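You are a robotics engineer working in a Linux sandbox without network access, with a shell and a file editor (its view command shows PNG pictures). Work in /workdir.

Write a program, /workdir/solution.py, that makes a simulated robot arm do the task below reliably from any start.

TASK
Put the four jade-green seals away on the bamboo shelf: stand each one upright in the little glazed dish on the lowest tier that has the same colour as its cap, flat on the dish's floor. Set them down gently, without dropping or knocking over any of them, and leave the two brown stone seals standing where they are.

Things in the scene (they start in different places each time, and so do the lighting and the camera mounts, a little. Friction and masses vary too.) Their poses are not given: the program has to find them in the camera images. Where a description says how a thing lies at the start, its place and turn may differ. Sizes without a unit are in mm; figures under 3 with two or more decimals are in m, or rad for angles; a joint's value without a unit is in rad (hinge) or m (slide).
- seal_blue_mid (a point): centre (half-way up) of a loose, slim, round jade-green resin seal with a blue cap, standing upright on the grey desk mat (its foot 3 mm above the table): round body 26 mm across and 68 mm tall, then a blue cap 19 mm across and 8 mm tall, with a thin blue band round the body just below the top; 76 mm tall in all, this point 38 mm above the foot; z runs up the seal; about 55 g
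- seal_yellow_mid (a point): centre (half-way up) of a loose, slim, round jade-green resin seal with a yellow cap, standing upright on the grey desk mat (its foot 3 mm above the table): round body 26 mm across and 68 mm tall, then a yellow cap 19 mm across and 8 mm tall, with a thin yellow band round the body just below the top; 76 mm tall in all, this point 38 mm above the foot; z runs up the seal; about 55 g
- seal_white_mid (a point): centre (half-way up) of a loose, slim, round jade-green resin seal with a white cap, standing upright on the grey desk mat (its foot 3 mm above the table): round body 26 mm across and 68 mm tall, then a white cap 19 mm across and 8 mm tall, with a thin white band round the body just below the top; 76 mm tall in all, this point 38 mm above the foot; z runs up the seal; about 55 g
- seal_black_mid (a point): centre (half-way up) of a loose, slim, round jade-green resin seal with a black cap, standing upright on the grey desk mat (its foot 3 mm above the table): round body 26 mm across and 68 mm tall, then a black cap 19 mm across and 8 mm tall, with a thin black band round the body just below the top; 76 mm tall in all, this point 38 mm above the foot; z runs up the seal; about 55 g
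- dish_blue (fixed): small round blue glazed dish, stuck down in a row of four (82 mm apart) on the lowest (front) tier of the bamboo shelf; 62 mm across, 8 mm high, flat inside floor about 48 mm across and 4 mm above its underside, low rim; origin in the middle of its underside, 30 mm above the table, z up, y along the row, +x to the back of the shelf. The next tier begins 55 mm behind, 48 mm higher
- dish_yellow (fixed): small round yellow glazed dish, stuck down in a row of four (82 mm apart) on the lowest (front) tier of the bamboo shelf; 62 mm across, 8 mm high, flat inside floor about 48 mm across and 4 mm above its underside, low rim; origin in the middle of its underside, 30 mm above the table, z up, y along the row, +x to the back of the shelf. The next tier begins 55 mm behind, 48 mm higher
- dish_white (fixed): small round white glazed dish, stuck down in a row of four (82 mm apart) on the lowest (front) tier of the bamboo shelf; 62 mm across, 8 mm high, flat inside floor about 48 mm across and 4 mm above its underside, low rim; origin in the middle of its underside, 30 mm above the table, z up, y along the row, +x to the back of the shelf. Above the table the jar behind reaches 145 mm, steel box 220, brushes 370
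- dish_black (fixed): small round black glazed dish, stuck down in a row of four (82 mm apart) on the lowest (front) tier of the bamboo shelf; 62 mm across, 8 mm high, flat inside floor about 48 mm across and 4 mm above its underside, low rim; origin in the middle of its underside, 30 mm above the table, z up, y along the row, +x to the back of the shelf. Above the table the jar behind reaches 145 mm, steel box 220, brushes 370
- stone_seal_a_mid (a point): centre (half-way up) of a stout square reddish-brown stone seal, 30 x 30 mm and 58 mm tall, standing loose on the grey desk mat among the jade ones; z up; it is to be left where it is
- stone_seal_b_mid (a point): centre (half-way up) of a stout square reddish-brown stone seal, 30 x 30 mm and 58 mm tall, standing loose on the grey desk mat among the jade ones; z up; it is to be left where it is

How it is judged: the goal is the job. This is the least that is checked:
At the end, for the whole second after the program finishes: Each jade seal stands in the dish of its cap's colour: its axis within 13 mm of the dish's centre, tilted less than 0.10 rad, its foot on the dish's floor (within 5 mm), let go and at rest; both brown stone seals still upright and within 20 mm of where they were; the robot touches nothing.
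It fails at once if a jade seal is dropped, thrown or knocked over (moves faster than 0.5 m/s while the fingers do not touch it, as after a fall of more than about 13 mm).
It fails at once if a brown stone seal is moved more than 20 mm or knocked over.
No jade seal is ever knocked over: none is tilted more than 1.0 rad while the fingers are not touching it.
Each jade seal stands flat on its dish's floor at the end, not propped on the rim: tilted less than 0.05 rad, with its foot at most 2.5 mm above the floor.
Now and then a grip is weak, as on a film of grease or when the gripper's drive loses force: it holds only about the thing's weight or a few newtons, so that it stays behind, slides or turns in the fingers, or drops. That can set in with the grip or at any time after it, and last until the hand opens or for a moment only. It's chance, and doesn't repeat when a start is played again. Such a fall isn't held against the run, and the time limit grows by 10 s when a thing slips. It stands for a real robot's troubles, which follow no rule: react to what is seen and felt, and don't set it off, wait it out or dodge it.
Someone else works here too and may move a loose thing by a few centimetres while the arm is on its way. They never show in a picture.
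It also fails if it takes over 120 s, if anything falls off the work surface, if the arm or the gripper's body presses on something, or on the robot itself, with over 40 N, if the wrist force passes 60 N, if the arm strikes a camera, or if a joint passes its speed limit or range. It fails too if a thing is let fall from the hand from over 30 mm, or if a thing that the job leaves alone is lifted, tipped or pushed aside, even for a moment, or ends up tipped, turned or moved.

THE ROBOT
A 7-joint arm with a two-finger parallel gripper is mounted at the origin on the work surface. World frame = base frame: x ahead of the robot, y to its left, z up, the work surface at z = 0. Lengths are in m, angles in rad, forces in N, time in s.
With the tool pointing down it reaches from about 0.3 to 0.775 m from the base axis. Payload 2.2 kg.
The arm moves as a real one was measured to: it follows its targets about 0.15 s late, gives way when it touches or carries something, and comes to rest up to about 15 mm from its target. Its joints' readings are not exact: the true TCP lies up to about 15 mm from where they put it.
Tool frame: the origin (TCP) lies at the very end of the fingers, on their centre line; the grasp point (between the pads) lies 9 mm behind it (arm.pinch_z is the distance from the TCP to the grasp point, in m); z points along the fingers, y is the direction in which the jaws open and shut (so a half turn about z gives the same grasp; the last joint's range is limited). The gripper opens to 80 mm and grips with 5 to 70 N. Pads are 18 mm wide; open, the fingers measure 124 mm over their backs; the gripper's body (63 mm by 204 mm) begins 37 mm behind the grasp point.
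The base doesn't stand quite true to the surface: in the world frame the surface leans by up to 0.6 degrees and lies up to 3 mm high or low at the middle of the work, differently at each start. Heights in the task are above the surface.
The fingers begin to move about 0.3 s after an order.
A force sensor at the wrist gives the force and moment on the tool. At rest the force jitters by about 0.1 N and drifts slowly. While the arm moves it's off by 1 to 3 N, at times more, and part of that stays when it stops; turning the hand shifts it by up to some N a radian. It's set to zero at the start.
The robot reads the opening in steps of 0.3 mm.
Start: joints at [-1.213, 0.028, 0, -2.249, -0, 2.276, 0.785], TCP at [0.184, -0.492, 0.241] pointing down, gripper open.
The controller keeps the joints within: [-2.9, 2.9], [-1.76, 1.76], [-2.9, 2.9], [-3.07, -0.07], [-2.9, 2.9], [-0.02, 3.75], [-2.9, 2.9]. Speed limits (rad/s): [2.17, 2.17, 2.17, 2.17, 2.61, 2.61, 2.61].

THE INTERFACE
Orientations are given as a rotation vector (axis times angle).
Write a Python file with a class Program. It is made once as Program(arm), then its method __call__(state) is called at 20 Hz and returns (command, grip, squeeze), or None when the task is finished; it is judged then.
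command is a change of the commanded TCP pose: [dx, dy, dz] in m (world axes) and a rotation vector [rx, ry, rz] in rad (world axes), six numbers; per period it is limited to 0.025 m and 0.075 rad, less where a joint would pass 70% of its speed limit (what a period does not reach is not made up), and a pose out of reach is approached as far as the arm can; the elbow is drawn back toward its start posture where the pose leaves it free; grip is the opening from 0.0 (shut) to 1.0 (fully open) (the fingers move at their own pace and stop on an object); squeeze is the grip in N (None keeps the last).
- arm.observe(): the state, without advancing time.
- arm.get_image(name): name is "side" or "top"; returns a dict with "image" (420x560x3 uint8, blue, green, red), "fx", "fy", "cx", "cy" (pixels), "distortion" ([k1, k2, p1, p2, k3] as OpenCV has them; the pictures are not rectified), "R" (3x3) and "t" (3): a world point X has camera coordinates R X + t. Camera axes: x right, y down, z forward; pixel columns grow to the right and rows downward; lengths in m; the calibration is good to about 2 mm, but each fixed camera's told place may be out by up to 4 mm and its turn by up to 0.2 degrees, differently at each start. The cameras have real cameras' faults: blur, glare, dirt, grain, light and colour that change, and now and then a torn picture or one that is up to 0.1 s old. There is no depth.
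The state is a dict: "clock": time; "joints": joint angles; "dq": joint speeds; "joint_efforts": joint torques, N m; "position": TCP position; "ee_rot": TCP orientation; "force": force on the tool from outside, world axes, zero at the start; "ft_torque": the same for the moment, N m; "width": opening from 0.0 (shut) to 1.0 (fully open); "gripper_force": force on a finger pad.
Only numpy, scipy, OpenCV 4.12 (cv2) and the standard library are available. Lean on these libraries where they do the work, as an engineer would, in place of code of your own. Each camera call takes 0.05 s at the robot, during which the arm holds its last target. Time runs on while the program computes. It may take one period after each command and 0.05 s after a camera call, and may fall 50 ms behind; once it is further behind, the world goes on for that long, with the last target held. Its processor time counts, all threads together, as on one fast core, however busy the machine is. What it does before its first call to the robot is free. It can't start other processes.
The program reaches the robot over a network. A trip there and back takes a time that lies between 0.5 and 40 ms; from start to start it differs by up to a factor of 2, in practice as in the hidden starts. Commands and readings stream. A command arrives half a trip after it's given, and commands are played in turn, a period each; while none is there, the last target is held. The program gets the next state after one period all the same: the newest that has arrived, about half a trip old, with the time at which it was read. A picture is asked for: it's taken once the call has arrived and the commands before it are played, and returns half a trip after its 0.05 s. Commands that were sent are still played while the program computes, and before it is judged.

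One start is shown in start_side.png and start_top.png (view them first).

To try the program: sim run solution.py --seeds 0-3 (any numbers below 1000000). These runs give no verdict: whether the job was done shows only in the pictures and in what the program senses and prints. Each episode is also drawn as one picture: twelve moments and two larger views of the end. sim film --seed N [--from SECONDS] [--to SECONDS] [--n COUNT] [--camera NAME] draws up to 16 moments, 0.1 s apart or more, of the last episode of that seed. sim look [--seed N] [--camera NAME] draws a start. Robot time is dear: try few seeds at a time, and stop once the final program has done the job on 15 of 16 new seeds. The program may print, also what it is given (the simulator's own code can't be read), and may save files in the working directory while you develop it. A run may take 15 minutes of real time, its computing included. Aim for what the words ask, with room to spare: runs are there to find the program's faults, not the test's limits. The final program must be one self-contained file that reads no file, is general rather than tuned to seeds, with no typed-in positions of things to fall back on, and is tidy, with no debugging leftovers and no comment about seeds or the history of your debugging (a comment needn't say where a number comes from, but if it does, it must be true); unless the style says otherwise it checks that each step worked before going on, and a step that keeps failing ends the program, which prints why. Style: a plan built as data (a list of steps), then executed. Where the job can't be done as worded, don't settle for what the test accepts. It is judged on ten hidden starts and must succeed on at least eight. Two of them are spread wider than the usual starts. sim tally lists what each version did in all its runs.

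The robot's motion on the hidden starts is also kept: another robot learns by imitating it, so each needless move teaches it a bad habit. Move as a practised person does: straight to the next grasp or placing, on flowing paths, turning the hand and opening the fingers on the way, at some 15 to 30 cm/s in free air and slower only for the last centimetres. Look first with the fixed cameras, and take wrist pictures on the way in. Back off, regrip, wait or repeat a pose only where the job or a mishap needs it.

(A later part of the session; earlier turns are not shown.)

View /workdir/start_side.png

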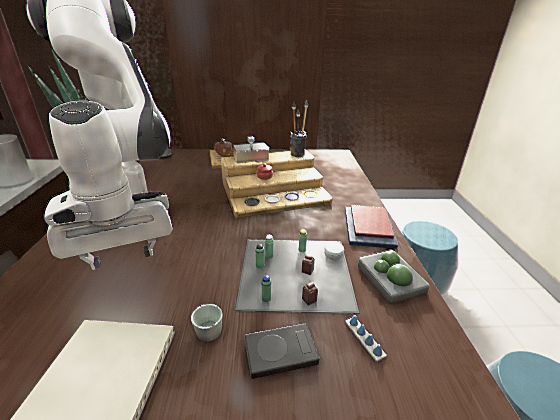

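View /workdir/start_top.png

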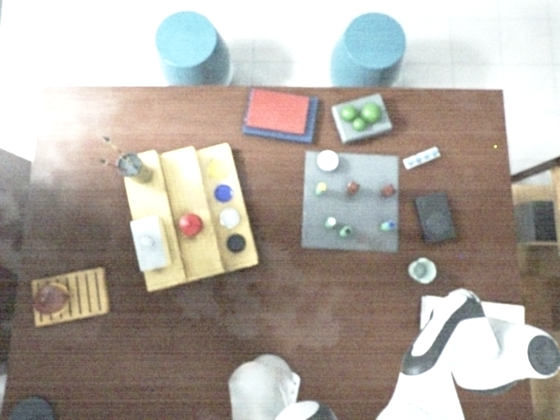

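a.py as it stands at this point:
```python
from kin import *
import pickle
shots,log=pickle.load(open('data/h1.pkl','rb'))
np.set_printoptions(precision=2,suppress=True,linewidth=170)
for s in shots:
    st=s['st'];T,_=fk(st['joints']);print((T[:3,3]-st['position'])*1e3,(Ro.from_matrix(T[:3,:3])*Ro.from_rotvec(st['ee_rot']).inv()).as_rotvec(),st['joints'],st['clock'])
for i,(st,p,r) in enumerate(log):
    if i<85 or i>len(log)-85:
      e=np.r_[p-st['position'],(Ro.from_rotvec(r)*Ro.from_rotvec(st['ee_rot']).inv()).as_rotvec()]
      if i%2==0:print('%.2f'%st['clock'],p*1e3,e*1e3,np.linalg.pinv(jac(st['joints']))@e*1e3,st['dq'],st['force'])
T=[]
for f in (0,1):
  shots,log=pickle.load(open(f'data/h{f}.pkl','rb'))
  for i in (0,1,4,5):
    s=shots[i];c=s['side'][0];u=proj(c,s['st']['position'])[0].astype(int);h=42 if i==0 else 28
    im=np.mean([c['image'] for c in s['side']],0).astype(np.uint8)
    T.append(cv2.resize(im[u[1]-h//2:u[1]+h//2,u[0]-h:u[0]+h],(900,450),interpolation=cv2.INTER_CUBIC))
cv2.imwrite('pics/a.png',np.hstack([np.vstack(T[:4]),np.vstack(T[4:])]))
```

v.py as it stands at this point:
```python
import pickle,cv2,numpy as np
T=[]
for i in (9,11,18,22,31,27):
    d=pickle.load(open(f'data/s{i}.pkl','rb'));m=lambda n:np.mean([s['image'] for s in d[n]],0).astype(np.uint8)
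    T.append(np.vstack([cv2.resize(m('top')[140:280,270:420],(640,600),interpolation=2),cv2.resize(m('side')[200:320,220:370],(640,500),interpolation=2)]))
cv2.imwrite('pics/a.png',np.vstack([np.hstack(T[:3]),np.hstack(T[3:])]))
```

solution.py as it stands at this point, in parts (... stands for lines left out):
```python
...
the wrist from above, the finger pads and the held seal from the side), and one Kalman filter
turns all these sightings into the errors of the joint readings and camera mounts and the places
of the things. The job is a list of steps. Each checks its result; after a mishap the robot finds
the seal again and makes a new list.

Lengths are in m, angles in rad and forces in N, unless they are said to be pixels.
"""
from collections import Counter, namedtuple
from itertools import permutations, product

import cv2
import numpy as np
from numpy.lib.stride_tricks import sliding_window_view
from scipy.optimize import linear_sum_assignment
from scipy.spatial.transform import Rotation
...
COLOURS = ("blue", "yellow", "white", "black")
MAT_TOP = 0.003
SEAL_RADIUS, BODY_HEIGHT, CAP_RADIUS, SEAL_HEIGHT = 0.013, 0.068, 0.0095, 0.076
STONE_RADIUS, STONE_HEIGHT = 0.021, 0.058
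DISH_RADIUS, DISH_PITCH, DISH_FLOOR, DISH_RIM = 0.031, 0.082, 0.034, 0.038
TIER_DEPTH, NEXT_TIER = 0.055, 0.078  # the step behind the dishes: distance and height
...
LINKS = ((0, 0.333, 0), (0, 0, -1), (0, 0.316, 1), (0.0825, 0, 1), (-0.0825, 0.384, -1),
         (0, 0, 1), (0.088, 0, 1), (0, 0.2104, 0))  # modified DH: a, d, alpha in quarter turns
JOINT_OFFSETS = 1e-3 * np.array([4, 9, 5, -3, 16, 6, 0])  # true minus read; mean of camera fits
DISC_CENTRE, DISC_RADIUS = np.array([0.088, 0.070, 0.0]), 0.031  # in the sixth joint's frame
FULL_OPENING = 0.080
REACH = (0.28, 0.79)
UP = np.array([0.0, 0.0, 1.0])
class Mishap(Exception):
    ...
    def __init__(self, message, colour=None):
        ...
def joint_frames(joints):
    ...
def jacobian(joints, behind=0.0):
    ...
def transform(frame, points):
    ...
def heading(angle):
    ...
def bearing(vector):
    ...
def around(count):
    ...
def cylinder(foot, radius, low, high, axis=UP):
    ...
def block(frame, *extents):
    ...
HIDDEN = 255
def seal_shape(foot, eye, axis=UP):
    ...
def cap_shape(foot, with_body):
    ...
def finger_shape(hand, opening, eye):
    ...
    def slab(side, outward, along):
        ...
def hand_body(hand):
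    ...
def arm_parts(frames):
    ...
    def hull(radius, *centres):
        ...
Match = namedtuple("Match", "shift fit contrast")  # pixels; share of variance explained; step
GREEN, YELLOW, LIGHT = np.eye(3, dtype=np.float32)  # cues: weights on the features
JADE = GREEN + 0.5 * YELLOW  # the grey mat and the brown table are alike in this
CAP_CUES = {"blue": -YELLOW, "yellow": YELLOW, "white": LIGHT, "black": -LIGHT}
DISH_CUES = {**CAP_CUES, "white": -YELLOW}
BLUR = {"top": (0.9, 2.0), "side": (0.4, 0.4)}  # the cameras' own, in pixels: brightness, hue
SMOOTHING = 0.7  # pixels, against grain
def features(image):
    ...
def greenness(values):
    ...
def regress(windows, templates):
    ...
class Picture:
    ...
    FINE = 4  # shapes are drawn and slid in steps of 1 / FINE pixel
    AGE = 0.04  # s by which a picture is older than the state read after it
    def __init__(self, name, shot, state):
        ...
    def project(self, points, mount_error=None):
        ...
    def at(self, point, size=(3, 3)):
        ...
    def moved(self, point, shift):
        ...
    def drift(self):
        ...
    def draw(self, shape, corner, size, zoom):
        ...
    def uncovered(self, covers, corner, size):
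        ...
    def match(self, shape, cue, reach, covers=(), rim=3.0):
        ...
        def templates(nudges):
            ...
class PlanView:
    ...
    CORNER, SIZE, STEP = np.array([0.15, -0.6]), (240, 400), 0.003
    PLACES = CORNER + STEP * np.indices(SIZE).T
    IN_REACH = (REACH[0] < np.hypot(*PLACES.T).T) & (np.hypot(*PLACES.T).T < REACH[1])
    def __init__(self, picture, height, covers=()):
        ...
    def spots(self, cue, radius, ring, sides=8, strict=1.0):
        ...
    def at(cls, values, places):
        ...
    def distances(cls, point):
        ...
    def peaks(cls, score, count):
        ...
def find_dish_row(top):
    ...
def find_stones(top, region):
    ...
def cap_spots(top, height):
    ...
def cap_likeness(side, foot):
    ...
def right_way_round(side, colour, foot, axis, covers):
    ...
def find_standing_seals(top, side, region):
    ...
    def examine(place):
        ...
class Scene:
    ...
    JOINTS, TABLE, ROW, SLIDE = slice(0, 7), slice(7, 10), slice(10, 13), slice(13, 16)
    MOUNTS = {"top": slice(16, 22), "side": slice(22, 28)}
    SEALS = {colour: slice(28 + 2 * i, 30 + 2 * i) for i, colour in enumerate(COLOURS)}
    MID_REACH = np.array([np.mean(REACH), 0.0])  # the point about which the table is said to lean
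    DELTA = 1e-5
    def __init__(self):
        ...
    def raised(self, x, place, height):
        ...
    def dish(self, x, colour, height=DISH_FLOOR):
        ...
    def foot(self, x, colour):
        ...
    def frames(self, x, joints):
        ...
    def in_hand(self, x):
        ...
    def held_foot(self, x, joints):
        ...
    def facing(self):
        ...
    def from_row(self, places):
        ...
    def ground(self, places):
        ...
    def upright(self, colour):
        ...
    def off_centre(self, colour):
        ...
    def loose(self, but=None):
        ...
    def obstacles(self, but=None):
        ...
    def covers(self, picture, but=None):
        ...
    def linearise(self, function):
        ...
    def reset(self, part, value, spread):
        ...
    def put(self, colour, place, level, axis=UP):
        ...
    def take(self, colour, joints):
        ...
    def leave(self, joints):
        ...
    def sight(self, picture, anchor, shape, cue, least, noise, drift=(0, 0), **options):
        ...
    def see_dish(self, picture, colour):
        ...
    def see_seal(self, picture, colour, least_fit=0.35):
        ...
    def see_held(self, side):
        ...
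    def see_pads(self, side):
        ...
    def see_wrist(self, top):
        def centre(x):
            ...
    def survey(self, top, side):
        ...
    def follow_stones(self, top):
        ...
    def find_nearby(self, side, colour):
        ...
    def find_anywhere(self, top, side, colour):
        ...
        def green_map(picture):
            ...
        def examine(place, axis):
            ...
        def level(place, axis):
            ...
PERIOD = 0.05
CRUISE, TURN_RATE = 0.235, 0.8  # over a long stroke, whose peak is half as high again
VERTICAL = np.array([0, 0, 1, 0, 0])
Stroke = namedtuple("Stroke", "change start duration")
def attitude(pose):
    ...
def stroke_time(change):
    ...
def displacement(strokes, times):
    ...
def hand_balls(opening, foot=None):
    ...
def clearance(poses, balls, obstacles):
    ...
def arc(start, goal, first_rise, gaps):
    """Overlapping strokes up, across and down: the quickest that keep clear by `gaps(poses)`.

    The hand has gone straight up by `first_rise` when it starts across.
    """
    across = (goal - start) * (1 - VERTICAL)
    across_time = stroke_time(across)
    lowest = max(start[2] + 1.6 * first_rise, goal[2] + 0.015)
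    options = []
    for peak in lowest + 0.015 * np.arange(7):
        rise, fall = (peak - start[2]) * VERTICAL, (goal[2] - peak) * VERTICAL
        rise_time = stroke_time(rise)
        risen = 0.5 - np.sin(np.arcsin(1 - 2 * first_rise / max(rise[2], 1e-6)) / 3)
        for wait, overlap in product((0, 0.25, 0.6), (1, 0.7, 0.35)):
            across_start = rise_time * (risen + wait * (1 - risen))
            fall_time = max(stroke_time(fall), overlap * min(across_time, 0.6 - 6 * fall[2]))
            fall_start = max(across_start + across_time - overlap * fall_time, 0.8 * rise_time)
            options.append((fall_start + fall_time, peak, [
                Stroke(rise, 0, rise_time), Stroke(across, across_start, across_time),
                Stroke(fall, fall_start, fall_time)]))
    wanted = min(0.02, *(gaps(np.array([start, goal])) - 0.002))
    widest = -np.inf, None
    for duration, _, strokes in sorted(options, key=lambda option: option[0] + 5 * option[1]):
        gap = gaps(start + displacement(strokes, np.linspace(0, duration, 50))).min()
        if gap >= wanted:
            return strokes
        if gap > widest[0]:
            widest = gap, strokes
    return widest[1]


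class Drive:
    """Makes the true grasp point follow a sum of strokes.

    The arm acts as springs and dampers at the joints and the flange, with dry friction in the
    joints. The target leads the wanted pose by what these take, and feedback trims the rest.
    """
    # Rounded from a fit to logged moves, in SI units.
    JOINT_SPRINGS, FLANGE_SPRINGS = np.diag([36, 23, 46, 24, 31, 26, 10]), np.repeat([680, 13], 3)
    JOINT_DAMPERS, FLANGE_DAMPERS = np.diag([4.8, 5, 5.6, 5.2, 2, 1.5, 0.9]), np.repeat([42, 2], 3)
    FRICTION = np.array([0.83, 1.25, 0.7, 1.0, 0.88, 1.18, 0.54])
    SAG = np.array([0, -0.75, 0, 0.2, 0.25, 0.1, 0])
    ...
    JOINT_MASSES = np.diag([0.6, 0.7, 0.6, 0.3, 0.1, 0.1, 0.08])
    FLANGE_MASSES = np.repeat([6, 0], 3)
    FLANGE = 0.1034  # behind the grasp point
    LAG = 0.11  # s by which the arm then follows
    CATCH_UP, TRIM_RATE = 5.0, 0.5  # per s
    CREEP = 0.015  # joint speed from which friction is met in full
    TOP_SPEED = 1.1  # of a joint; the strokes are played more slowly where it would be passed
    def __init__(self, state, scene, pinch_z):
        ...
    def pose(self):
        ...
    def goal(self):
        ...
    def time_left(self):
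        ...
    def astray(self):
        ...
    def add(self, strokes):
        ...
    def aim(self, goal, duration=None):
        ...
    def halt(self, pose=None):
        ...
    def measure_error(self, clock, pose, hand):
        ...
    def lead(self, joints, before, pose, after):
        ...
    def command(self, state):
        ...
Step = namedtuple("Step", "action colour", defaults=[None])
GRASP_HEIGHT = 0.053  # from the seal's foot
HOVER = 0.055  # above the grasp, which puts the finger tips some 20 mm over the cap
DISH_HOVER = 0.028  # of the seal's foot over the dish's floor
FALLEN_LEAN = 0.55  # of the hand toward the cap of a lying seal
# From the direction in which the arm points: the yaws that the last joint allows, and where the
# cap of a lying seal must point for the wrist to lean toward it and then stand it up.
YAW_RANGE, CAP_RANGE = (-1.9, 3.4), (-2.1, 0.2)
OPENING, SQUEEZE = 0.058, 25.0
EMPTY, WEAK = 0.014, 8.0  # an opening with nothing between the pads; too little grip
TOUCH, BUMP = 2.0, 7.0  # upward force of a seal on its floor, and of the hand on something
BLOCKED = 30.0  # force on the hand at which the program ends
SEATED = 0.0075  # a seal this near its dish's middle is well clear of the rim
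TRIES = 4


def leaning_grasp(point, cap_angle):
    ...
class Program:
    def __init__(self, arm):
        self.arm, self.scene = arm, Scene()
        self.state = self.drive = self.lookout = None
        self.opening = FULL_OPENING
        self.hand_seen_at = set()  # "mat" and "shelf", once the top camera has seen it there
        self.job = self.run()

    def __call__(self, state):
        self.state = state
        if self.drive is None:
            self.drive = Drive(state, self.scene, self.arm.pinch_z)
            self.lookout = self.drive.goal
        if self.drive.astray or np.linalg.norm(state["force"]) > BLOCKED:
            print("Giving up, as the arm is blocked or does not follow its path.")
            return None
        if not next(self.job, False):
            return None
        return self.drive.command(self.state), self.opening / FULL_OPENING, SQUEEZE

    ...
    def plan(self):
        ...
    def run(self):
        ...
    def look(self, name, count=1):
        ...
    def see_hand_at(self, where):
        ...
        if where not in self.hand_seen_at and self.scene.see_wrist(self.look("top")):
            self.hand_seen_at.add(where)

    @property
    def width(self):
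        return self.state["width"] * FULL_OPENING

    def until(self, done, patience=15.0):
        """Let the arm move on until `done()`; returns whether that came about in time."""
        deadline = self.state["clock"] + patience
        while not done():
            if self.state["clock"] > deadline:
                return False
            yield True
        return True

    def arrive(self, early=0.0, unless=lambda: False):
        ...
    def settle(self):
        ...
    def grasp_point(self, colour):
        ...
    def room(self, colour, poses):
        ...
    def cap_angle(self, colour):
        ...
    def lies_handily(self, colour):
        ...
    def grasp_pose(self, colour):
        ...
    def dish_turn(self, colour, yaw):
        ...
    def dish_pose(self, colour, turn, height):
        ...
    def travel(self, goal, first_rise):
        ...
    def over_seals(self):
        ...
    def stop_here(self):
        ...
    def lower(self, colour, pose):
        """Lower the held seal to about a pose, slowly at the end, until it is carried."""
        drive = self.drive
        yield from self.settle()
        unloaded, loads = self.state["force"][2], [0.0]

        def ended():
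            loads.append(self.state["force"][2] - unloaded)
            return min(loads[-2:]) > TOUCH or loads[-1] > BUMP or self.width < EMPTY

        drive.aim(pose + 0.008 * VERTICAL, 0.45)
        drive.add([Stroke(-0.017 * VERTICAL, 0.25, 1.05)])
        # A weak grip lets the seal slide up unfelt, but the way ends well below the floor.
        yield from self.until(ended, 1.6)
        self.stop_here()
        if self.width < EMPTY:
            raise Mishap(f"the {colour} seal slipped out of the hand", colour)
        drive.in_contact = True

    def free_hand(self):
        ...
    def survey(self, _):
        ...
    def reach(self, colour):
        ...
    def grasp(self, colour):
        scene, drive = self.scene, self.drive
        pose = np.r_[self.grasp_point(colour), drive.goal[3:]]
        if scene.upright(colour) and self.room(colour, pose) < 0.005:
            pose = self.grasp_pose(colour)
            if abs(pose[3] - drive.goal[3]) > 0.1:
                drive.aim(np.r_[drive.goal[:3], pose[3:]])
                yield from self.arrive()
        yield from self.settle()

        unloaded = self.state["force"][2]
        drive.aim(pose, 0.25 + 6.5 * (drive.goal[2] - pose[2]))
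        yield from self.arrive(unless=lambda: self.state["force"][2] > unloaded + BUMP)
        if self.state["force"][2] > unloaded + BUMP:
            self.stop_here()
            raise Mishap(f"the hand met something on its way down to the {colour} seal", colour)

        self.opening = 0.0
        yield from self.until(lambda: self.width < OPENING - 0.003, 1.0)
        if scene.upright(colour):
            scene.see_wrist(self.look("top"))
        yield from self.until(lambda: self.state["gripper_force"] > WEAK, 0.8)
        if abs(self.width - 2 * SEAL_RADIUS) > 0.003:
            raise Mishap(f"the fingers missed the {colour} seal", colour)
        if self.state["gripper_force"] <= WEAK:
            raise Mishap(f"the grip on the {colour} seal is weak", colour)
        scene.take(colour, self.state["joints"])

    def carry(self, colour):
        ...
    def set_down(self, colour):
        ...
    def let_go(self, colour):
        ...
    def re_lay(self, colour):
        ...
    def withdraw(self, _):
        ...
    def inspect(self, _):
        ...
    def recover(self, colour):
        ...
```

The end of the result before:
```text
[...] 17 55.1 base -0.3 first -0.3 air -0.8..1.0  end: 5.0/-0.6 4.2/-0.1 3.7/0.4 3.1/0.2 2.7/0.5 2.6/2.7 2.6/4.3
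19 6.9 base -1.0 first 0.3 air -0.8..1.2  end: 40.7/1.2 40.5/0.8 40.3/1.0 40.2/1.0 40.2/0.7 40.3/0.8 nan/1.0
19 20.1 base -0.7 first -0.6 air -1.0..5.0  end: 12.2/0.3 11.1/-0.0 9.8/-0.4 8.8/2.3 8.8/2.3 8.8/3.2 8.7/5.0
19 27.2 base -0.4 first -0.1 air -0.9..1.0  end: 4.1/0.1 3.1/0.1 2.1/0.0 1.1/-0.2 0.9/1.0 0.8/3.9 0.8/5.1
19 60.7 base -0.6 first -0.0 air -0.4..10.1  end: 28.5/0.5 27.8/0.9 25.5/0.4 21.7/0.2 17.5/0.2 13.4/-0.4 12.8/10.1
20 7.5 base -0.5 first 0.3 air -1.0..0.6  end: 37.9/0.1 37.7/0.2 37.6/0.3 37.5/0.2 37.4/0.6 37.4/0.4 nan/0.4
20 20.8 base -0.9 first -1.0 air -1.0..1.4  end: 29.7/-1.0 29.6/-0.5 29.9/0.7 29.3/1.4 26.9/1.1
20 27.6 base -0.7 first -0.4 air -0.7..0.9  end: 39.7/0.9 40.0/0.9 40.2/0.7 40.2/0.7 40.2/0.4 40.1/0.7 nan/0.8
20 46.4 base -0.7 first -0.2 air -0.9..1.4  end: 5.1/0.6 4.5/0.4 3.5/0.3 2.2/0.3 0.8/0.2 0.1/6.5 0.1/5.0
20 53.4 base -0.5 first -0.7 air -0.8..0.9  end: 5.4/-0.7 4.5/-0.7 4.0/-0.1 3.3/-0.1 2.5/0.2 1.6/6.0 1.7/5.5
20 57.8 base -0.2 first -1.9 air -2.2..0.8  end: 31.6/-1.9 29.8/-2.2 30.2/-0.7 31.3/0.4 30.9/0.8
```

```bash
cd /workdir && python3 - <<'E'
exec(open('ed.py').read())
rep('import Counter, namedtuple','import Counter, deque, namedtuple')
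rep('''        self.job = self.run()
''','''        self.forces = deque(maxlen=30)  # the latest upward forces on the hand
        self.job = self.run()
''')
rep('''        self.state = state
''','''        self.state = state
        self.forces.append(state["force"][2])
''')
rep('''    def until(self,''','''    def load_gauge(self):
        """A function that gives the upward force on the hand beyond its recent level."""
        level = np.median(self.forces)  # a single reading would be swayed by the arm's braking
        return lambda: self.state["force"][2] - level

    def until(self,''')
between('''        unloaded, loads = self.state''','''        # A weak grip lets''','''        load, loads = self.load_gauge(), [0.0]

        def ended():
            loads.append(load())
            due = drive.pose[2] < pose[2] + 0.004
            touched = min(loads[-2:]) > (TOUCH if due else 2 * TOUCH) or loads[-1] > BUMP
            return touched or self.width < EMPTY

        drive.aim(pose + 0.010 * VERTICAL, 0.45)
        drive.add([Stroke(-0.019 * VERTICAL, 0.25, 1.1)])
''')
rep('''        unloaded = self.state["force"][2]
''','''        load = self.load_gauge()
''')
s=s.replace('self.state["force"][2] > unloaded + BUMP','load() > BUMP')
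rep('TOUCH, BUMP = 2.0, 7.0','TOUCH, BUMP = 2.5, 7.0')
save()
E
awk 'length>100{print FILENAME": "FNR": "$0}' solution.py; python3 -m pyflakes solution.py; sed -n '/^# -* job/,$p' solution.py
```

```text
solution.py: 1110:         return self.scene.raised(self.scene.x, self.drive.goal[:2], MAT_TOP + GRASP_HEIGHT)[2] + HOVER
solution.py: 1259:         """Move a lying seal to the free strip before the shelf and turn it so that it lies handily."""
# ----------------------------------------------------------------------------------------- job

Step = namedtuple("Step", "action colour", defaults=[None])

GRASP_HEIGHT = 0.053  # from the seal's foot
HOVER = 0.055  # above the grasp, which puts the finger tips some 20 mm over the cap
DISH_HOVER = 0.028  # of the seal's foot over the dish's floor
FALLEN_LEAN = 0.55  # of the hand toward the cap of a lying seal
# From the direction in which the arm points: the yaws that the last joint allows, and where the
# cap of a lying seal must point for the wrist to lean toward it and then stand it up.
YAW_RANGE, CAP_RANGE = (-1.9, 3.4), (-2.1, 0.2)
OPENING, SQUEEZE = 0.058, 25.0
EMPTY, WEAK = 0.014, 8.0  # an opening with nothing between the pads; too little grip
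TOUCH, BUMP = 2.5, 7.0  # upward force of a seal on its floor, and of the hand on something
BLOCKED = 30.0  # force on the hand at which the program ends
SEATED = 0.0075  # a seal this near its dish's middle is well clear of the rim
TRIES = 4


def leaning_grasp(point, cap_angle):
    return np.r_[point, bearing(point) + cap_angle + np.pi, -FALLEN_LEAN]


class Program:
    def __init__(self, arm):
        self.arm, self.scene = arm, Scene()
        self.state = self.drive = self.lookout = None
        self.opening = FULL_OPENING
        self.hand_seen_at = set()  # "mat" and "shelf", once the top camera has seen it there
        self.forces = deque(maxlen=30)  # the latest upward forces on the hand
        self.job = self.run()

    def __call__(self, state):
        self.state = state
        self.forces.append(state["force"][2])
        if self.drive is None:
            self.drive = Drive(state, self.scene, self.arm.pinch_z)
            self.lookout = self.drive.goal
        if self.drive.astray or np.linalg.norm(state["force"]) > BLOCKED:
            print("Giving up, as the arm is blocked or does not follow its path.")
            return None
        if not next(self.job, False):
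            return None
        return self.drive.command(self.state), self.opening / FULL_OPENING, SQUEEZE

    # The plan. A step is a generator that yields once for each period it takes.

    def plan(self):
        """The steps still to do. A fallen seal goes first, then those that hide the others."""
        scene = self.scene
        left = [colour for colour in COLOURS
                if scene.off_centre(colour) > SEATED or not scene.upright(colour)]
        left.sort(key=lambda colour: (scene.upright(colour), scene.foot(scene.x, colour)[1]))
        steps = []
        for colour in left:
            if not scene.upright(colour) and not self.lies_handily(colour):
                steps += [Step(action, colour) for action in (self.reach, self.grasp, self.re_lay)]
            steps += [Step(action, colour) for action in (
                self.reach, self.grasp, self.carry, self.set_down, self.let_go)]
        return steps + [Step(self.withdraw), Step(self.inspect)]

    def run(self):
        steps, failures = [Step(self.survey)], Counter()
        while steps:
            step = steps.pop(0)
            try:
                yield from step.action(step.colour)
            except Mishap as mishap:
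                print(f"{self.state['clock']:.1f} s, {step.action.__name__}: {mishap}")
                failures[step] += 1
                if failures[step] == TRIES:
                    print(f"Giving up, as that step has failed {TRIES} times.")
                    yield from self.free_hand()
                    return
                steps = [Step(self.recover, mishap.colour) if mishap.colour else step]
            else:
                if step.action in (self.survey, self.recover):
                    steps = self.plan()
        print("All four seals stand in their dishes.")

    # Sensing and waiting

    def look(self, name, count=1):
        """A picture, or the median of several."""
        shots = [self.arm.get_image(name) for _ in range(count)]
        self.state = self.arm.observe()
        if count > 1:
            shots[0]["image"] = np.median([shot["image"] for shot in shots], 0).astype(np.uint8)
        picture = Picture(name, shots[0], self.state)
        picture.mount_error = self.scene.x[Scene.MOUNTS[name]]
        return picture

    def see_hand_at(self, where):
        """The first time at a place, check from above where the hand really is."""
        if where not in self.hand_seen_at and self.scene.see_wrist(self.look("top")):
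            self.hand_seen_at.add(where)

    @property
    def width(self):
        return self.state["width"] * FULL_OPENING

    def load_gauge(self):
        """A function that gives the upward force on the hand beyond its recent level."""
        level = np.median(self.forces)  # a single reading would be swayed by the arm's braking
        return lambda: self.state["force"][2] - level

    def until(self, done, patience=15.0):
        """Let the arm move on until `done()`; returns whether that came about in time."""
        deadline = self.state["clock"] + patience
        while not done():
            if self.state["clock"] > deadline:
                return False
            yield True
        return True

    def arrive(self, early=0.0, unless=lambda: False):
        yield from self.until(lambda: self.drive.time_left <= early or unless())

    def settle(self):
        yield from self.until(lambda: np.linalg.norm(self.drive.error[:2]) < 0.004, 1.5)

    # Poses and moves

    def grasp_point(self, colour):
        """On the seal's axis, or for a lying seal just above it, to keep the tips off the table."""
        scene = self.scene
        point = scene.foot(scene.x, colour) + GRASP_HEIGHT * scene.axes[colour]
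        return point if scene.upright(colour) else point + 0.003 * UP

    def room(self, colour, poses):
        return clearance(np.atleast_2d(poses), hand_balls(OPENING), self.scene.obstacles(colour))

    def cap_angle(self, colour):
        """Where a lying seal's cap points, from the direction in which the arm points."""
        angle = bearing(self.scene.axes[colour]) - bearing(self.grasp_point(colour))
        return (angle + 1.5 * np.pi) % (2 * np.pi) - 1.5 * np.pi

    def lies_handily(self, colour):
        cap = self.cap_angle(colour)
        return (CAP_RANGE[0] < cap < CAP_RANGE[1]
                and self.room(colour, leaning_grasp(self.grasp_point(colour), cap)) > 0.004)

    def grasp_pose(self, colour):
        """The grasp with room for the hand that needs the least turn on the way to the shelf."""
        point = self.grasp_point(colour)
        if self.scene.upright(colour):
            turns = np.linspace(-0.8, 2.3, 32)
            yaws = np.clip(self.scene.facing + turns, *(bearing(point) + YAW_RANGE))
        else:
            cap = self.cap_angle(colour)
            if self.lies_handily(colour):
                return leaning_grasp(point, cap)
            turns, yaws = 0, [bearing(point) + cap + np.pi * (cap < CAP_RANGE[1])]
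        poses = np.array([[*point, yaw, 0] for yaw in yaws])
        gaps = self.room(colour, poses)
        best = np.argmax(np.minimum(gaps, 0.015) - 0.005 * np.abs(turns))
        if gaps[best] <= 0:
            raise Mishap(f"there is no room for the hand at the {colour} seal", colour)
        return poses[best]

    def dish_turn(self, colour, yaw):
        """Yaw and lean that have the seal upright and the jaws about along the row."""
        scene = self.scene
        if not scene.upright(colour):
            return scene.facing, np.pi / 2 - FALLEN_LEAN
        least = bearing(scene.dish(scene.x, colour)) + YAW_RANGE[0]
        return max(least, np.clip(yaw, scene.facing - 0.2, scene.facing + 0.2)), 0.0

    def dish_pose(self, colour, turn, height):
        """The pose that has the held seal's foot `height` over its dish's floor."""
        scene = self.scene
        pose = np.r_[scene.dish(scene.x, colour, DISH_FLOOR + height), turn]
        pose[:3] -= attitude(pose).apply(scene.in_hand(scene.x))
        return pose

    def travel(self, goal, first_rise):
        scene = self.scene
        obstacles = scene.obstacles()
        balls = (hand_balls(2 * SEAL_RADIUS, scene.in_hand(scene.x)) if scene.held
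                 else hand_balls(OPENING))
        self.drive.add(arc(self.drive.goal, goal, first_rise,
                           lambda poses: clearance(poses, balls, obstacles)))

    def over_seals(self):
        """The height of the grasp point at which the fingers pass over every seal on the mat."""
        return self.scene.raised(self.scene.x, self.drive.goal[:2], MAT_TOP + GRASP_HEIGHT)[2] + HOVER

    def stop_here(self):
        pose = self.drive.pose
        pose[2] = self.scene.frames(self.scene.x, self.state["joints"])[-1][2, 3]
        self.drive.halt(pose)

    def lower(self, colour, pose):
        """Lower the held seal to about a pose, slowly at the end, until it is carried."""
        drive = self.drive
        yield from self.settle()
        load, loads = self.load_gauge(), [0.0]

        def ended():
            loads.append(load())
            due = drive.pose[2] < pose[2] + 0.004
            touched = min(loads[-2:]) > (TOUCH if due else 2 * TOUCH) or loads[-1] > BUMP
            return touched or self.width < EMPTY

        drive.aim(pose + 0.010 * VERTICAL, 0.45)
        drive.add([Stroke(-0.019 * VERTICAL, 0.25, 1.1)])
        # A weak grip lets the seal slide up unfelt, but the way ends well below the floor.
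        yield from self.until(ended, 1.6)
        self.stop_here()
        if self.width < EMPTY:
            raise Mishap(f"the {colour} seal slipped out of the hand", colour)
        drive.in_contact = True

    def free_hand(self):
        """Come to a stop and open the fingers."""
        self.drive.in_contact, self.scene.held, self.opening = False, None, OPENING
        for pace in self.drive.pace * np.linspace(0.9, 0.1, 8):
            if self.drive.time_left:
                self.drive.pace = pace
                yield True
        self.drive.halt()
        yield from self.until(lambda: self.width > OPENING - 0.006, 1.5)

    # The steps

    def survey(self, _):
        top, side = self.look("top", 3), self.look("side", 5)
        self.scene.survey(top, side)
        self.scene.see_pads(side)
        yield from ()

    def reach(self, colour):
        """Go over the seal and check that it is still there; follow it if it has been moved."""
        scene, drive = self.scene, self.drive
        self.opening = OPENING
        for _ in range(TRIES):
            hover = self.grasp_pose(colour)
            hover[2] = max(hover[2] + HOVER, scene.levels[colour] + GRASP_HEIGHT + 0.04)
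            if np.linalg.norm((hover - drive.goal)[:3]) < 0.06 and drive.goal[2] > hover[2] - 0.01:
                drive.aim(hover)
            else:
                self.travel(hover, 0.02 if drive.goal[2] < hover[2] else 0.0)
            yield from self.arrive(0.05)
            if not scene.upright(colour):
                return (yield from self.settle())  # the leaning hand hides it from both cameras
            self.see_hand_at("mat")
            side = self.look("side")
            scene.see_pads(side)
            if scene.see_seal(side, colour, least_fit=0.6):
                break
            side = self.look("side", 3)
            if scene.see_seal(side, colour):
                break
            if not scene.find_nearby(side, colour):
                raise Mishap(f"the {colour} seal is not where it was", colour)
        else:
            raise Mishap(f"the {colour} seal does not stay put", colour)
        for other in scene.loose(colour):
            if np.linalg.norm(scene.foot(scene.x, other)[:2] - hover[:2]) < 0.12:
                if scene.upright(other) and not scene.see_seal(side, other):
                    scene.find_nearby(side, other)

    def grasp(self, colour):
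        scene, drive = self.scene, self.drive
        pose = np.r_[self.grasp_point(colour), drive.goal[3:]]
        if scene.upright(colour) and self.room(colour, pose) < 0.005:
            pose = self.grasp_pose(colour)
            if abs(pose[3] - drive.goal[3]) > 0.1:
                drive.aim(np.r_[drive.goal[:3], pose[3:]])
                yield from self.arrive()
        yield from self.settle()

        load = self.load_gauge()
        drive.aim(pose, 0.25 + 6.5 * (drive.goal[2] - pose[2]))
        yield from self.arrive(unless=lambda: load() > BUMP)
        if load() > BUMP:
            self.stop_here()
            raise Mishap(f"the hand met something on its way down to the {colour} seal", colour)

        self.opening = 0.0
        yield from self.until(lambda: self.width < OPENING - 0.003, 1.0)
        if scene.upright(colour):
            scene.see_wrist(self.look("top"))
        yield from self.until(lambda: self.state["gripper_force"] > WEAK, 0.8)
        if abs(self.width - 2 * SEAL_RADIUS) > 0.003:
            raise Mishap(f"the fingers missed the {colour} seal", colour)
        if self.state["gripper_force"] <= WEAK:
            raise Mishap(f"the grip on the {colour} seal is weak", colour)
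        scene.take(colour, self.state["joints"])

    def carry(self, colour):
        """Bring the seal over its dish and check how it now sits in the hand."""
        scene, drive = self.scene, self.drive
        if not scene.upright(colour) and not self.lies_handily(colour):
            raise Mishap(f"the {colour} seal cannot be stood up from how it lies", colour)
        hover = self.dish_pose(colour, self.dish_turn(colour, drive.goal[3]), DISH_HOVER)
        self.travel(hover, 0.038 if scene.upright(colour) else 0.07)
        yield from self.arrive(0.05, unless=lambda: self.width < 2 * SEAL_RADIUS - 0.004)
        if self.width > EMPTY and drive.time_left > 0.05:
            # It has slid down to its cap and hangs lower.
            slide = SEAL_HEIGHT - GRASP_HEIGHT
            scene.reset(Scene.SLIDE, (0, 0, slide), (0.002, 0.001, 0.006))
            drive.aim(drive.goal + slide * VERTICAL)
            yield from self.arrive(0.05, unless=lambda: self.width < EMPTY)
        if self.width < EMPTY:
            raise Mishap(f"the {colour} seal slipped out of the hand", colour)
        if scene.upright(colour):
            self.see_hand_at("shelf")
            if not scene.see_held(self.look("side")):
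                scene.reset(Scene.SLIDE, (0, 0, 0.012), (0.003, 0.001, 0.012))
                if not scene.see_held(self.look("side", 3)):
                    print(f"The {colour} seal is felt but not seen in the hand; going by touch.")

    def set_down(self, colour):
        yield from self.lower(colour, self.dish_pose(colour, self.drive.goal[3:], 0))

    def let_go(self, colour):
        """Open the fingers; while they get going, look at the hand and the rest of the seals."""
        scene = self.scene
        self.opening = OPENING
        yield True
        top, side = self.look("top"), self.look("side")
        if scene.upright(colour):
            scene.see_wrist(top)
        scene.leave(self.state["joints"])
        scene.follow_stones(top)
        for other in scene.loose():
            if scene.levels[other] == MAT_TOP and not scene.see_seal(side, other):
                scene.find_nearby(side, other)
        if not (yield from self.until(lambda: self.width > 0.04, 1.5)):
            raise Mishap(f"the fingers did not let go of the {colour} seal", colour)
        self.drive.in_contact = False

    def re_lay(self, colour):
        """Move a lying seal to the free strip before the shelf and turn it so that it lies handily."""
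        scene, drive = self.scene, self.drive
        options = [(scene.raised(scene.x, scene.dish(scene.x, dish)[:2]
                                 + distance * heading(scene.facing), MAT_TOP + SEAL_RADIUS), cap)
                   for dish, distance, cap in product(COLOURS, (0.13, 0.16), (-1.8, -1.0, -0.2))]
        gaps = self.room(colour, [leaning_grasp(*option) for option in options])
        if gaps.max() < 0.01:
            raise Mishap(f"there is no room to lay the {colour} seal down", colour)
        point, cap = options[gaps.clip(max=0.03).argmax()]
        turn = bearing(point) + cap - bearing(self.grasp_point(colour)) - self.cap_angle(colour)
        pose = np.r_[point, drive.goal[3] + turn, 0]
        self.travel(pose + DISH_HOVER * VERTICAL, 0.05)
        yield from self.arrive(unless=lambda: self.width < EMPTY)
        if self.width < EMPTY:
            raise Mishap(f"the {colour} seal slipped out of the hand", colour)
        yield from self.lower(colour, pose)
        scene.put(colour, scene.held_foot(scene.x, self.state["joints"])[:2],
                  MAT_TOP + SEAL_RADIUS, np.r_[heading(bearing(point) + cap), 0])
        yield from self.free_hand()

    def withdraw(self, _):
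        """Take the hand up and off the shelf, unless it is away already."""
        drive = self.drive
        if np.linalg.norm(drive.goal - self.lookout) > 0.01:
            away = drive.goal[:2] + 0.06 * heading(self.scene.facing)
            self.travel(np.r_[away, drive.goal[2] + 0.1, drive.goal[3], 0], 0.03)
            yield from self.arrive()

    def inspect(self, _):
        """Check that every seal stands in its dish, cap up."""
        scene = self.scene
        side = self.look("side", 3)
        for colour in COLOURS:
            seen = scene.see_seal(side, colour) or scene.see_seal(self.look("top", 3), colour)
            if not seen or scene.off_centre(colour) > SEATED:
                raise Mishap(f"the {colour} seal does not look seated in its dish", colour)
            cap = scene.foot(scene.x, colour) + (SEAL_HEIGHT - 0.003) * UP
            if greenness(side.at(cap, (3, 1))) > 0.1:
                raise Mishap(f"the {colour} seal seems to stand on its cap")
        yield from ()

    def recover(self, colour):
        """Find the seal again: from here if it still stands nearby, else from the lookout."""
        scene = self.scene
        yield from self.free_hand()
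        if scene.upright(colour) and scene.find_nearby(self.look("side", 3), colour):
            if self.drive.goal[2] < self.over_seals() - 0.01:
                self.drive.aim(np.r_[self.drive.goal[:2], self.over_seals(), self.drive.goal[3:]])
                yield from self.arrive()
            return
        if np.linalg.norm(self.drive.goal - self.lookout) > 0.01:
            self.travel(self.lookout, 0.05)
            yield from self.arrive()
        top, side = self.look("top", 3), self.look("side", 5)
        scene.follow_stones(top)
        for seal in (*scene.loose(colour), colour):
            lost = seal == colour and scene.levels[seal] != DISH_FLOOR
            if lost or not (scene.see_seal(side, seal) or scene.see_seal(top, seal)):
                if not scene.find_anywhere(top, side, seal):
                    raise Mishap(f"the {seal} seal was not found", seal)
```

```bash
cd /workdir && python3 - <<'E'
exec(open('ed.py').read())
between('    def over_seals(','    def stop_here','')
between('''        scene = self.scene
        yield from self.free_hand()
        if scene.upright(colour) and scene.find_nearby''','''        top, side = self.look("top", 3), self.look("side", 5)
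        scene.follow''','''        scene, drive = self.scene, self.drive
        yield from self.free_hand()
        if scene.upright(colour) and scene.find_nearby(self.look("side", 3), colour):
            rise = self.grasp_point(colour)[2] + HOVER - drive.goal[2]
            if rise > 0.01:
                drive.aim(drive.goal + rise * VERTICAL)
                yield from self.arrive()
            return
        if np.linalg.norm(drive.goal - self.lookout) > 0.01:
            self.travel(self.lookout, 0.05)
            yield from self.arrive()
''')
rep('Move a lying seal to the free strip before the shelf and turn it so that it lies handily.','Lay a fallen seal on a free spot before the shelf, turned so that it lies handily.')
rep('''                return (yield from self.settle())  # the leaning hand hides it from both cameras
''','''                return  # the hand mostly hides a lying seal; the grasp will tell
''')
rep('# Rounded from a fit to logged moves, in SI units.','# Approximate, based on a fit to logged moves; SI units.')
rep('''        """The steps still to do. A fallen seal goes first, then those that hide the others."""''','''        """The steps still to do: a fallen seal first, then from the side camera's end."""''')
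save()
E
awk 'length>100{print FILENAME": "FNR": "$0}' solution.py; python3 -m pyflakes solution.py
python3 - <<'E'
import re
s=open('/workdir/solution.py').read()
for n in set(re.findall(r'def (\w+)',s))|set(re.findall(r'\b[A-Z][A-Z_]{2,}\b',s)):
    if len(re.findall(r'\b'+n+r'\b',s))<2:print(n)
E
sim run solution.py --seeds 100-103 | grep -v '^ *printed'
```

```text
__call__
FILLED
INTER_LINEAR
BORDER_REPLICATE
TCP
seed 100: ran (32.66 s, 0.25 s of it while the program computed)
  peaks (forces smoothed over 0.04 s; joint_speed as a share of its limit): {'wrist_N': 8.11, 'joint_speed': 0.34}
    All four seals stand in their dishes.
seed 101: ran (34.28 s, 0.22 s of it while the program computed)
  peaks (forces smoothed over 0.04 s; joint_speed as a share of its limit): {'wrist_N': 6.57, 'joint_speed': 0.31}
    All four seals stand in their dishes.
seed 102: ran (33.37 s, 0.21 s of it while the program computed)
  peaks (forces smoothed over 0.04 s; joint_speed as a share of its limit): {'wrist_N': 8.8, 'joint_speed': 0.31}
    All four seals stand in their dishes.
seed 103: ran (32.23 s, 0.26 s of it while the program computed)
  peaks (forces smoothed over 0.04 s; joint_speed as a share of its limit): {'wrist_N': 6.72, 'joint_speed': 0.33}
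    All four seals stand in their dishes.
seed 100 drawn, picture: /workdir/pics/film_67_100.png
seed 101 drawn, picture: /workdir/pics/film_67_101.png
seed 102 drawn, picture: /workdir/pics/film_67_102.png
seed 103 drawn, picture: /workdir/pics/film_67_103.png
4 run
```

```bash
cd /workdir && cat > ends.py <<'E'
import sys,glob,cv2,numpy as np,os
T=[]
for s in sys.argv[1:]:
    f=max(glob.glob(f'pics/film_*_{s}.png'),key=os.path.getmtime);im=cv2.imread(f)
    e=cv2.resize(im[675+140:675+330,600+195:600+395],(480,456),interpolation=cv2.INTER_CUBIC);cv2.putText(e,s,(5,25),0,.8,(0,255,255),2);T.append(e)
while len(T)%4:T.append(T[0]*0)
cv2.imwrite('pics/a.png',np.vstack([np.hstack(T[k:k+4]) for k in range(0,len(T),4)]))
E
python3 ends.py 100 101 102 103; sim tally | tail -2
```

View /workdir/pics/a.png

```text
version 17, dev.py: 1 runs, on seeds 20; peak wrist force 5 N, highest fall 25 mm, largest shift of a thing to be left alone 0 mm
version 18, solution.py as it stands: 4 runs, on seeds 100-103; peak wrist force 9 N, highest fall 0 mm, largest shift of a thing to be left alone 0 mm
```

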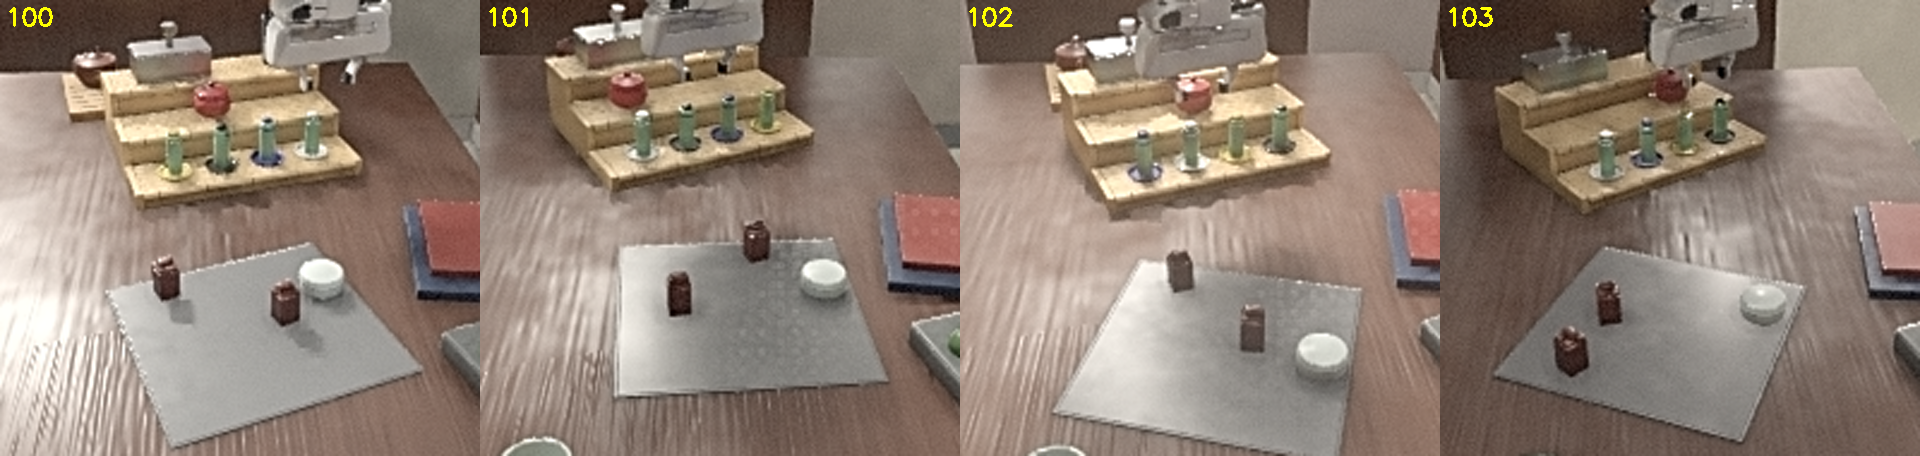

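```bash
cd /workdir && sim run solution.py --seeds 104-109 | grep -vE '^ *printed|drawn' | sed 's/(forces.*limit)//'; python3 ends.py 104 105 106 107 108 109; sim tally | tail -1
```

View /workdir/pics/a.png

```text
seed 104: ran (30.22 s, 0.23 s of it while the program computed)
  peaks : {'wrist_N': 6.54, 'joint_speed': 0.37}
    All four seals stand in their dishes.
seed 105: ran (34.25 s, 0.28 s of it while the program computed)
  peaks : {'wrist_N': 9.81, 'joint_speed': 0.34}
    All four seals stand in their dishes.
seed 106: ran (32.12 s, 0.26 s of it while the program computed)
  peaks : {'wrist_N': 6.83, 'joint_speed': 0.44}
    All four seals stand in their dishes.
seed 107: ran (33.61 s, 0.26 s of it while the program computed)
  peaks : {'wrist_N': 5.23, 'joint_speed': 0.4}
    All four seals stand in their dishes.
seed 108: ran (31.89 s, 0.19 s of it while the program computed)
  peaks : {'wrist_N': 7.18, 'joint_speed': 0.36}
    All four seals stand in their dishes.
seed 109: ran (29.92 s, 0.23 s of it while the program computed)
  peaks : {'wrist_N': 5.99, 'joint_speed': 0.3}
    All four seals stand in their dishes.
6 run
version 18, solution.py as it stands: 10 runs, on seeds 100-109; peak wrist force 10 N, highest fall 0 mm, largest shift of a thing to be left alone 0 mm
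```

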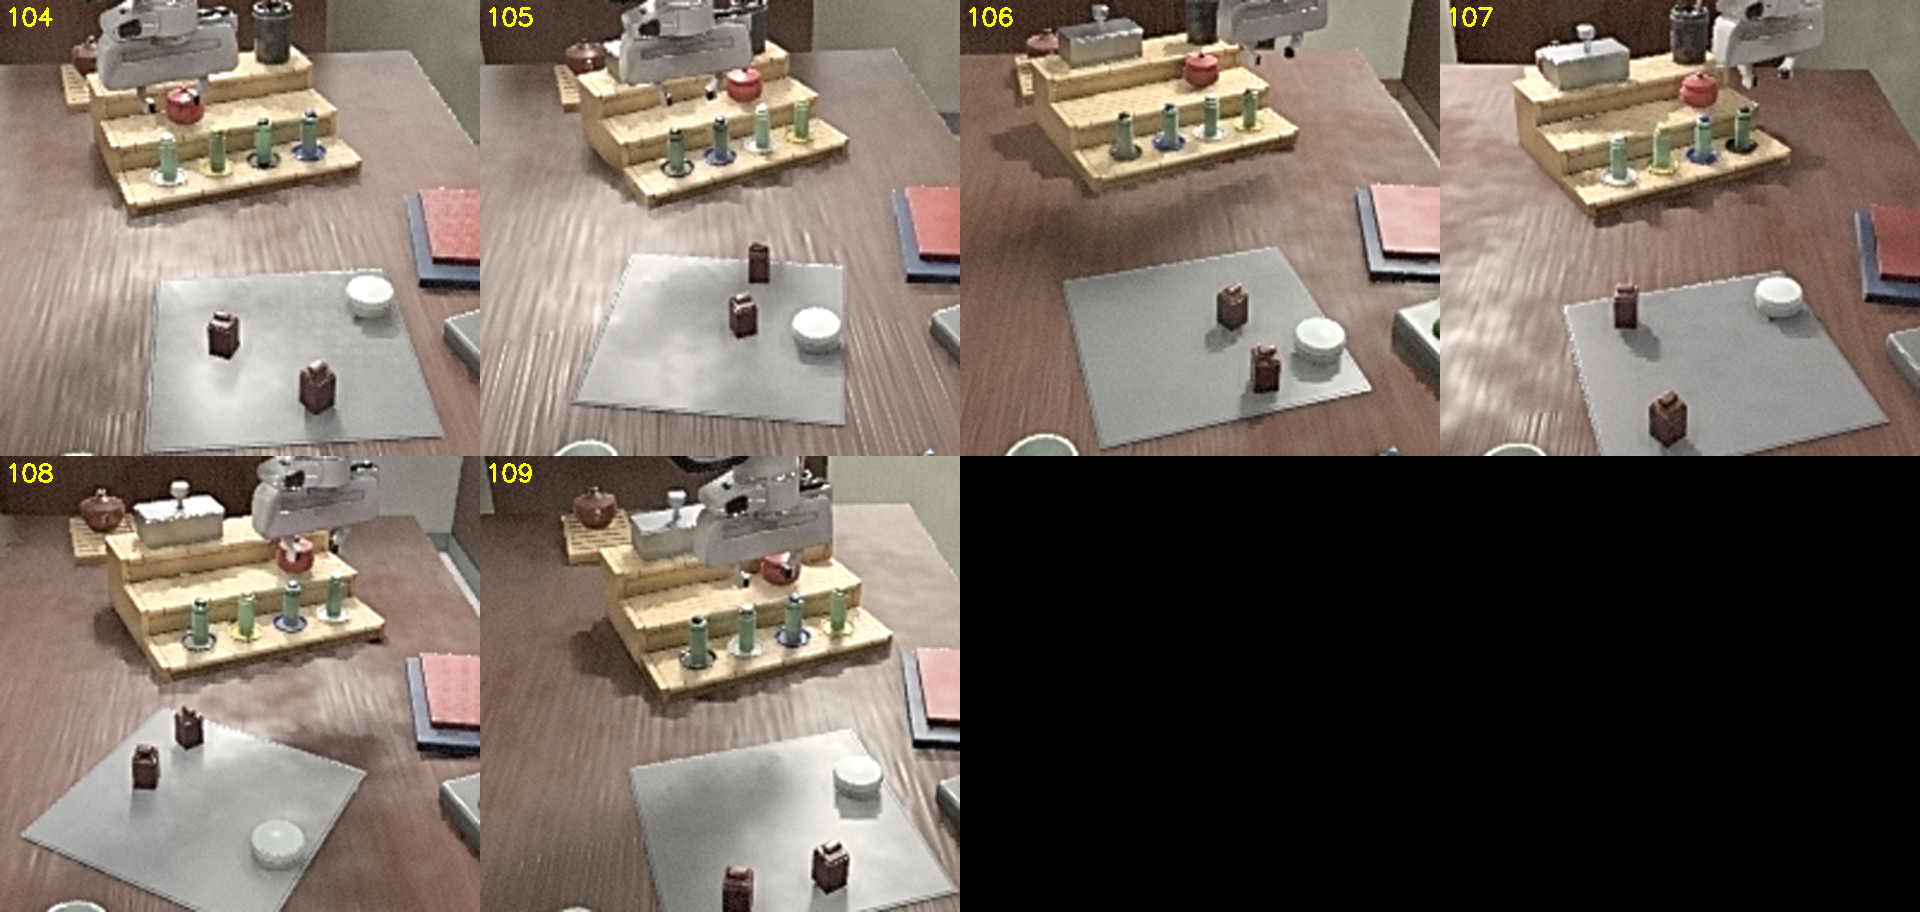

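```bash
cd /workdir && sim run solution.py --seeds 110-115 | grep -vE '^ *printed|drawn' | sed 's/(forces.*limit)//'; python3 ends.py 110 111 112 113 114 115; sim tally | tail -11
```

View /workdir/pics/a.png

```text
seed 110: ran (34.39 s, 0.23 s of it while the program computed)
  peaks : {'wrist_N': 8.78, 'joint_speed': 0.35}
    All four seals stand in their dishes.
seed 111: ran (30.95 s, 0.23 s of it while the program computed)
  peaks : {'wrist_N': 8.72, 'joint_speed': 0.4}
    All four seals stand in their dishes.
seed 112: ran (31.4 s, 0.23 s of it while the program computed)
  peaks : {'wrist_N': 5.53, 'joint_speed': 0.36}
    All four seals stand in their dishes.
seed 113: ran (29.7 s, 0.23 s of it while the program computed)
  peaks : {'wrist_N': 6.63, 'joint_speed': 0.34}
    All four seals stand in their dishes.
seed 114: ran (31.28 s, 0.25 s of it while the program computed)
  peaks : {'wrist_N': 6.53, 'joint_speed': 0.33}
    All four seals stand in their dishes.
seed 115: ran (30.02 s, 0.18 s of it while the program computed)
  peaks : {'wrist_N': 6.1, 'joint_speed': 0.41}
    All four seals stand in their dishes.
6 run
version 8, dev.py: 4 runs, on seeds 11-14; peak wrist force 8 N, highest fall 0 mm, largest shift of a thing to be left alone 0 mm
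version 9, dev.py: 1 runs, on seeds 15; peak wrist force 7 N, highest fall 0 mm, largest shift of a thing to be left alone 0 mm
version 10, dev.py: 1 runs, on seeds 16; peak wrist force 60 N, highest fall 62 mm, largest shift of a thing to be left alone 0 mm
version 11, dev.py: 1 runs, on seeds 16; peak wrist force 4 N, highest fall 71 mm, largest shift of a thing to be left alone 0 mm
version 12, dev.py: 1 runs, on seeds 16; peak wrist force 8 N, highest fall 53 mm, largest shift of a thing to be left alone 0 mm
version 13, dev.py: 2 runs, on seeds 17-18; peak wrist force 8 N, highest fall 82 mm, largest shift of a thing to be left alone 1 mm
version 14, dev.py: 1 runs, on seeds 18; peak wrist force 3 N, highest fall 62 mm, largest shift of a thing to be left alone 0 mm
version 15, dev.py: 1 runs, on seeds 19; peak wrist force 12 N, highest fall 33 mm, largest shift of a thing to be left alone 0 mm
version 16, dev.py: 1 runs, on seeds 20; peak wrist force 3 N, highest fall 25 mm, largest shift of a thing to be left alone 0 mm
version 17, dev.py: 1 runs, on seeds 20; peak wrist force 5 N, highest fall 25 mm, largest shift of a thing to be left alone 0 mm
version 18, solution.py as it stands: 16 runs, on seeds 100-115; peak wrist force 10 N, highest fall 0 mm, largest shift of a thing to be left alone 0 mm
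```

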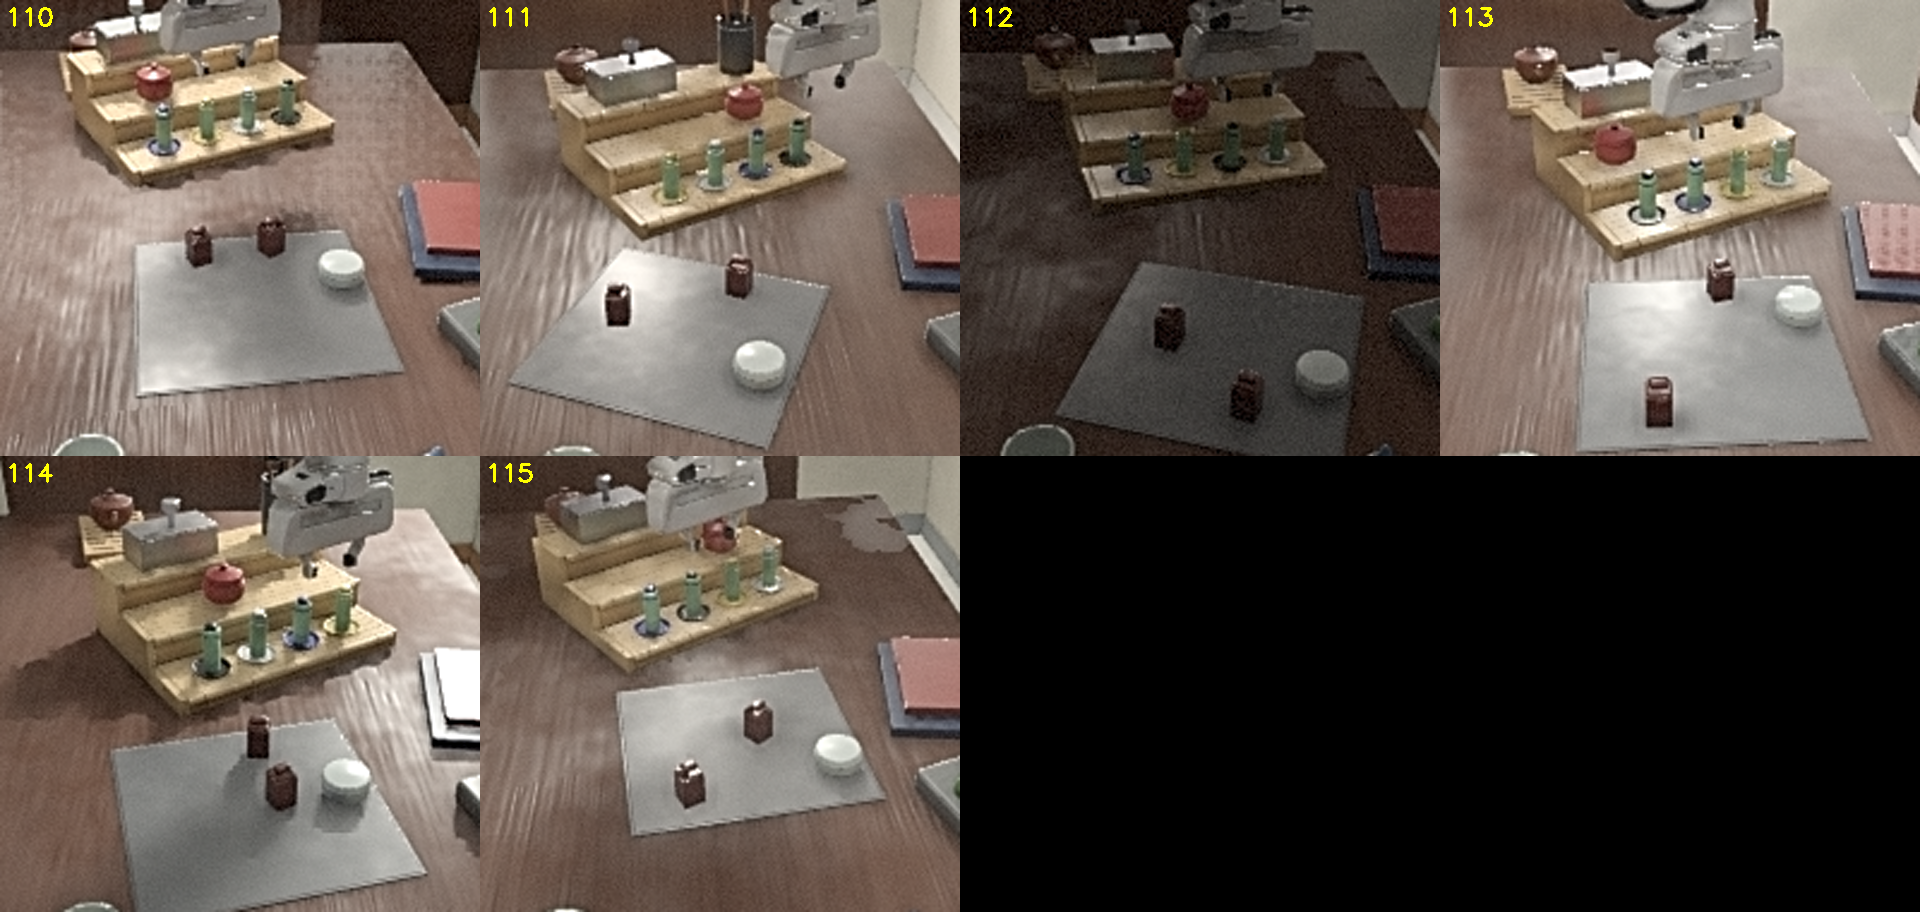

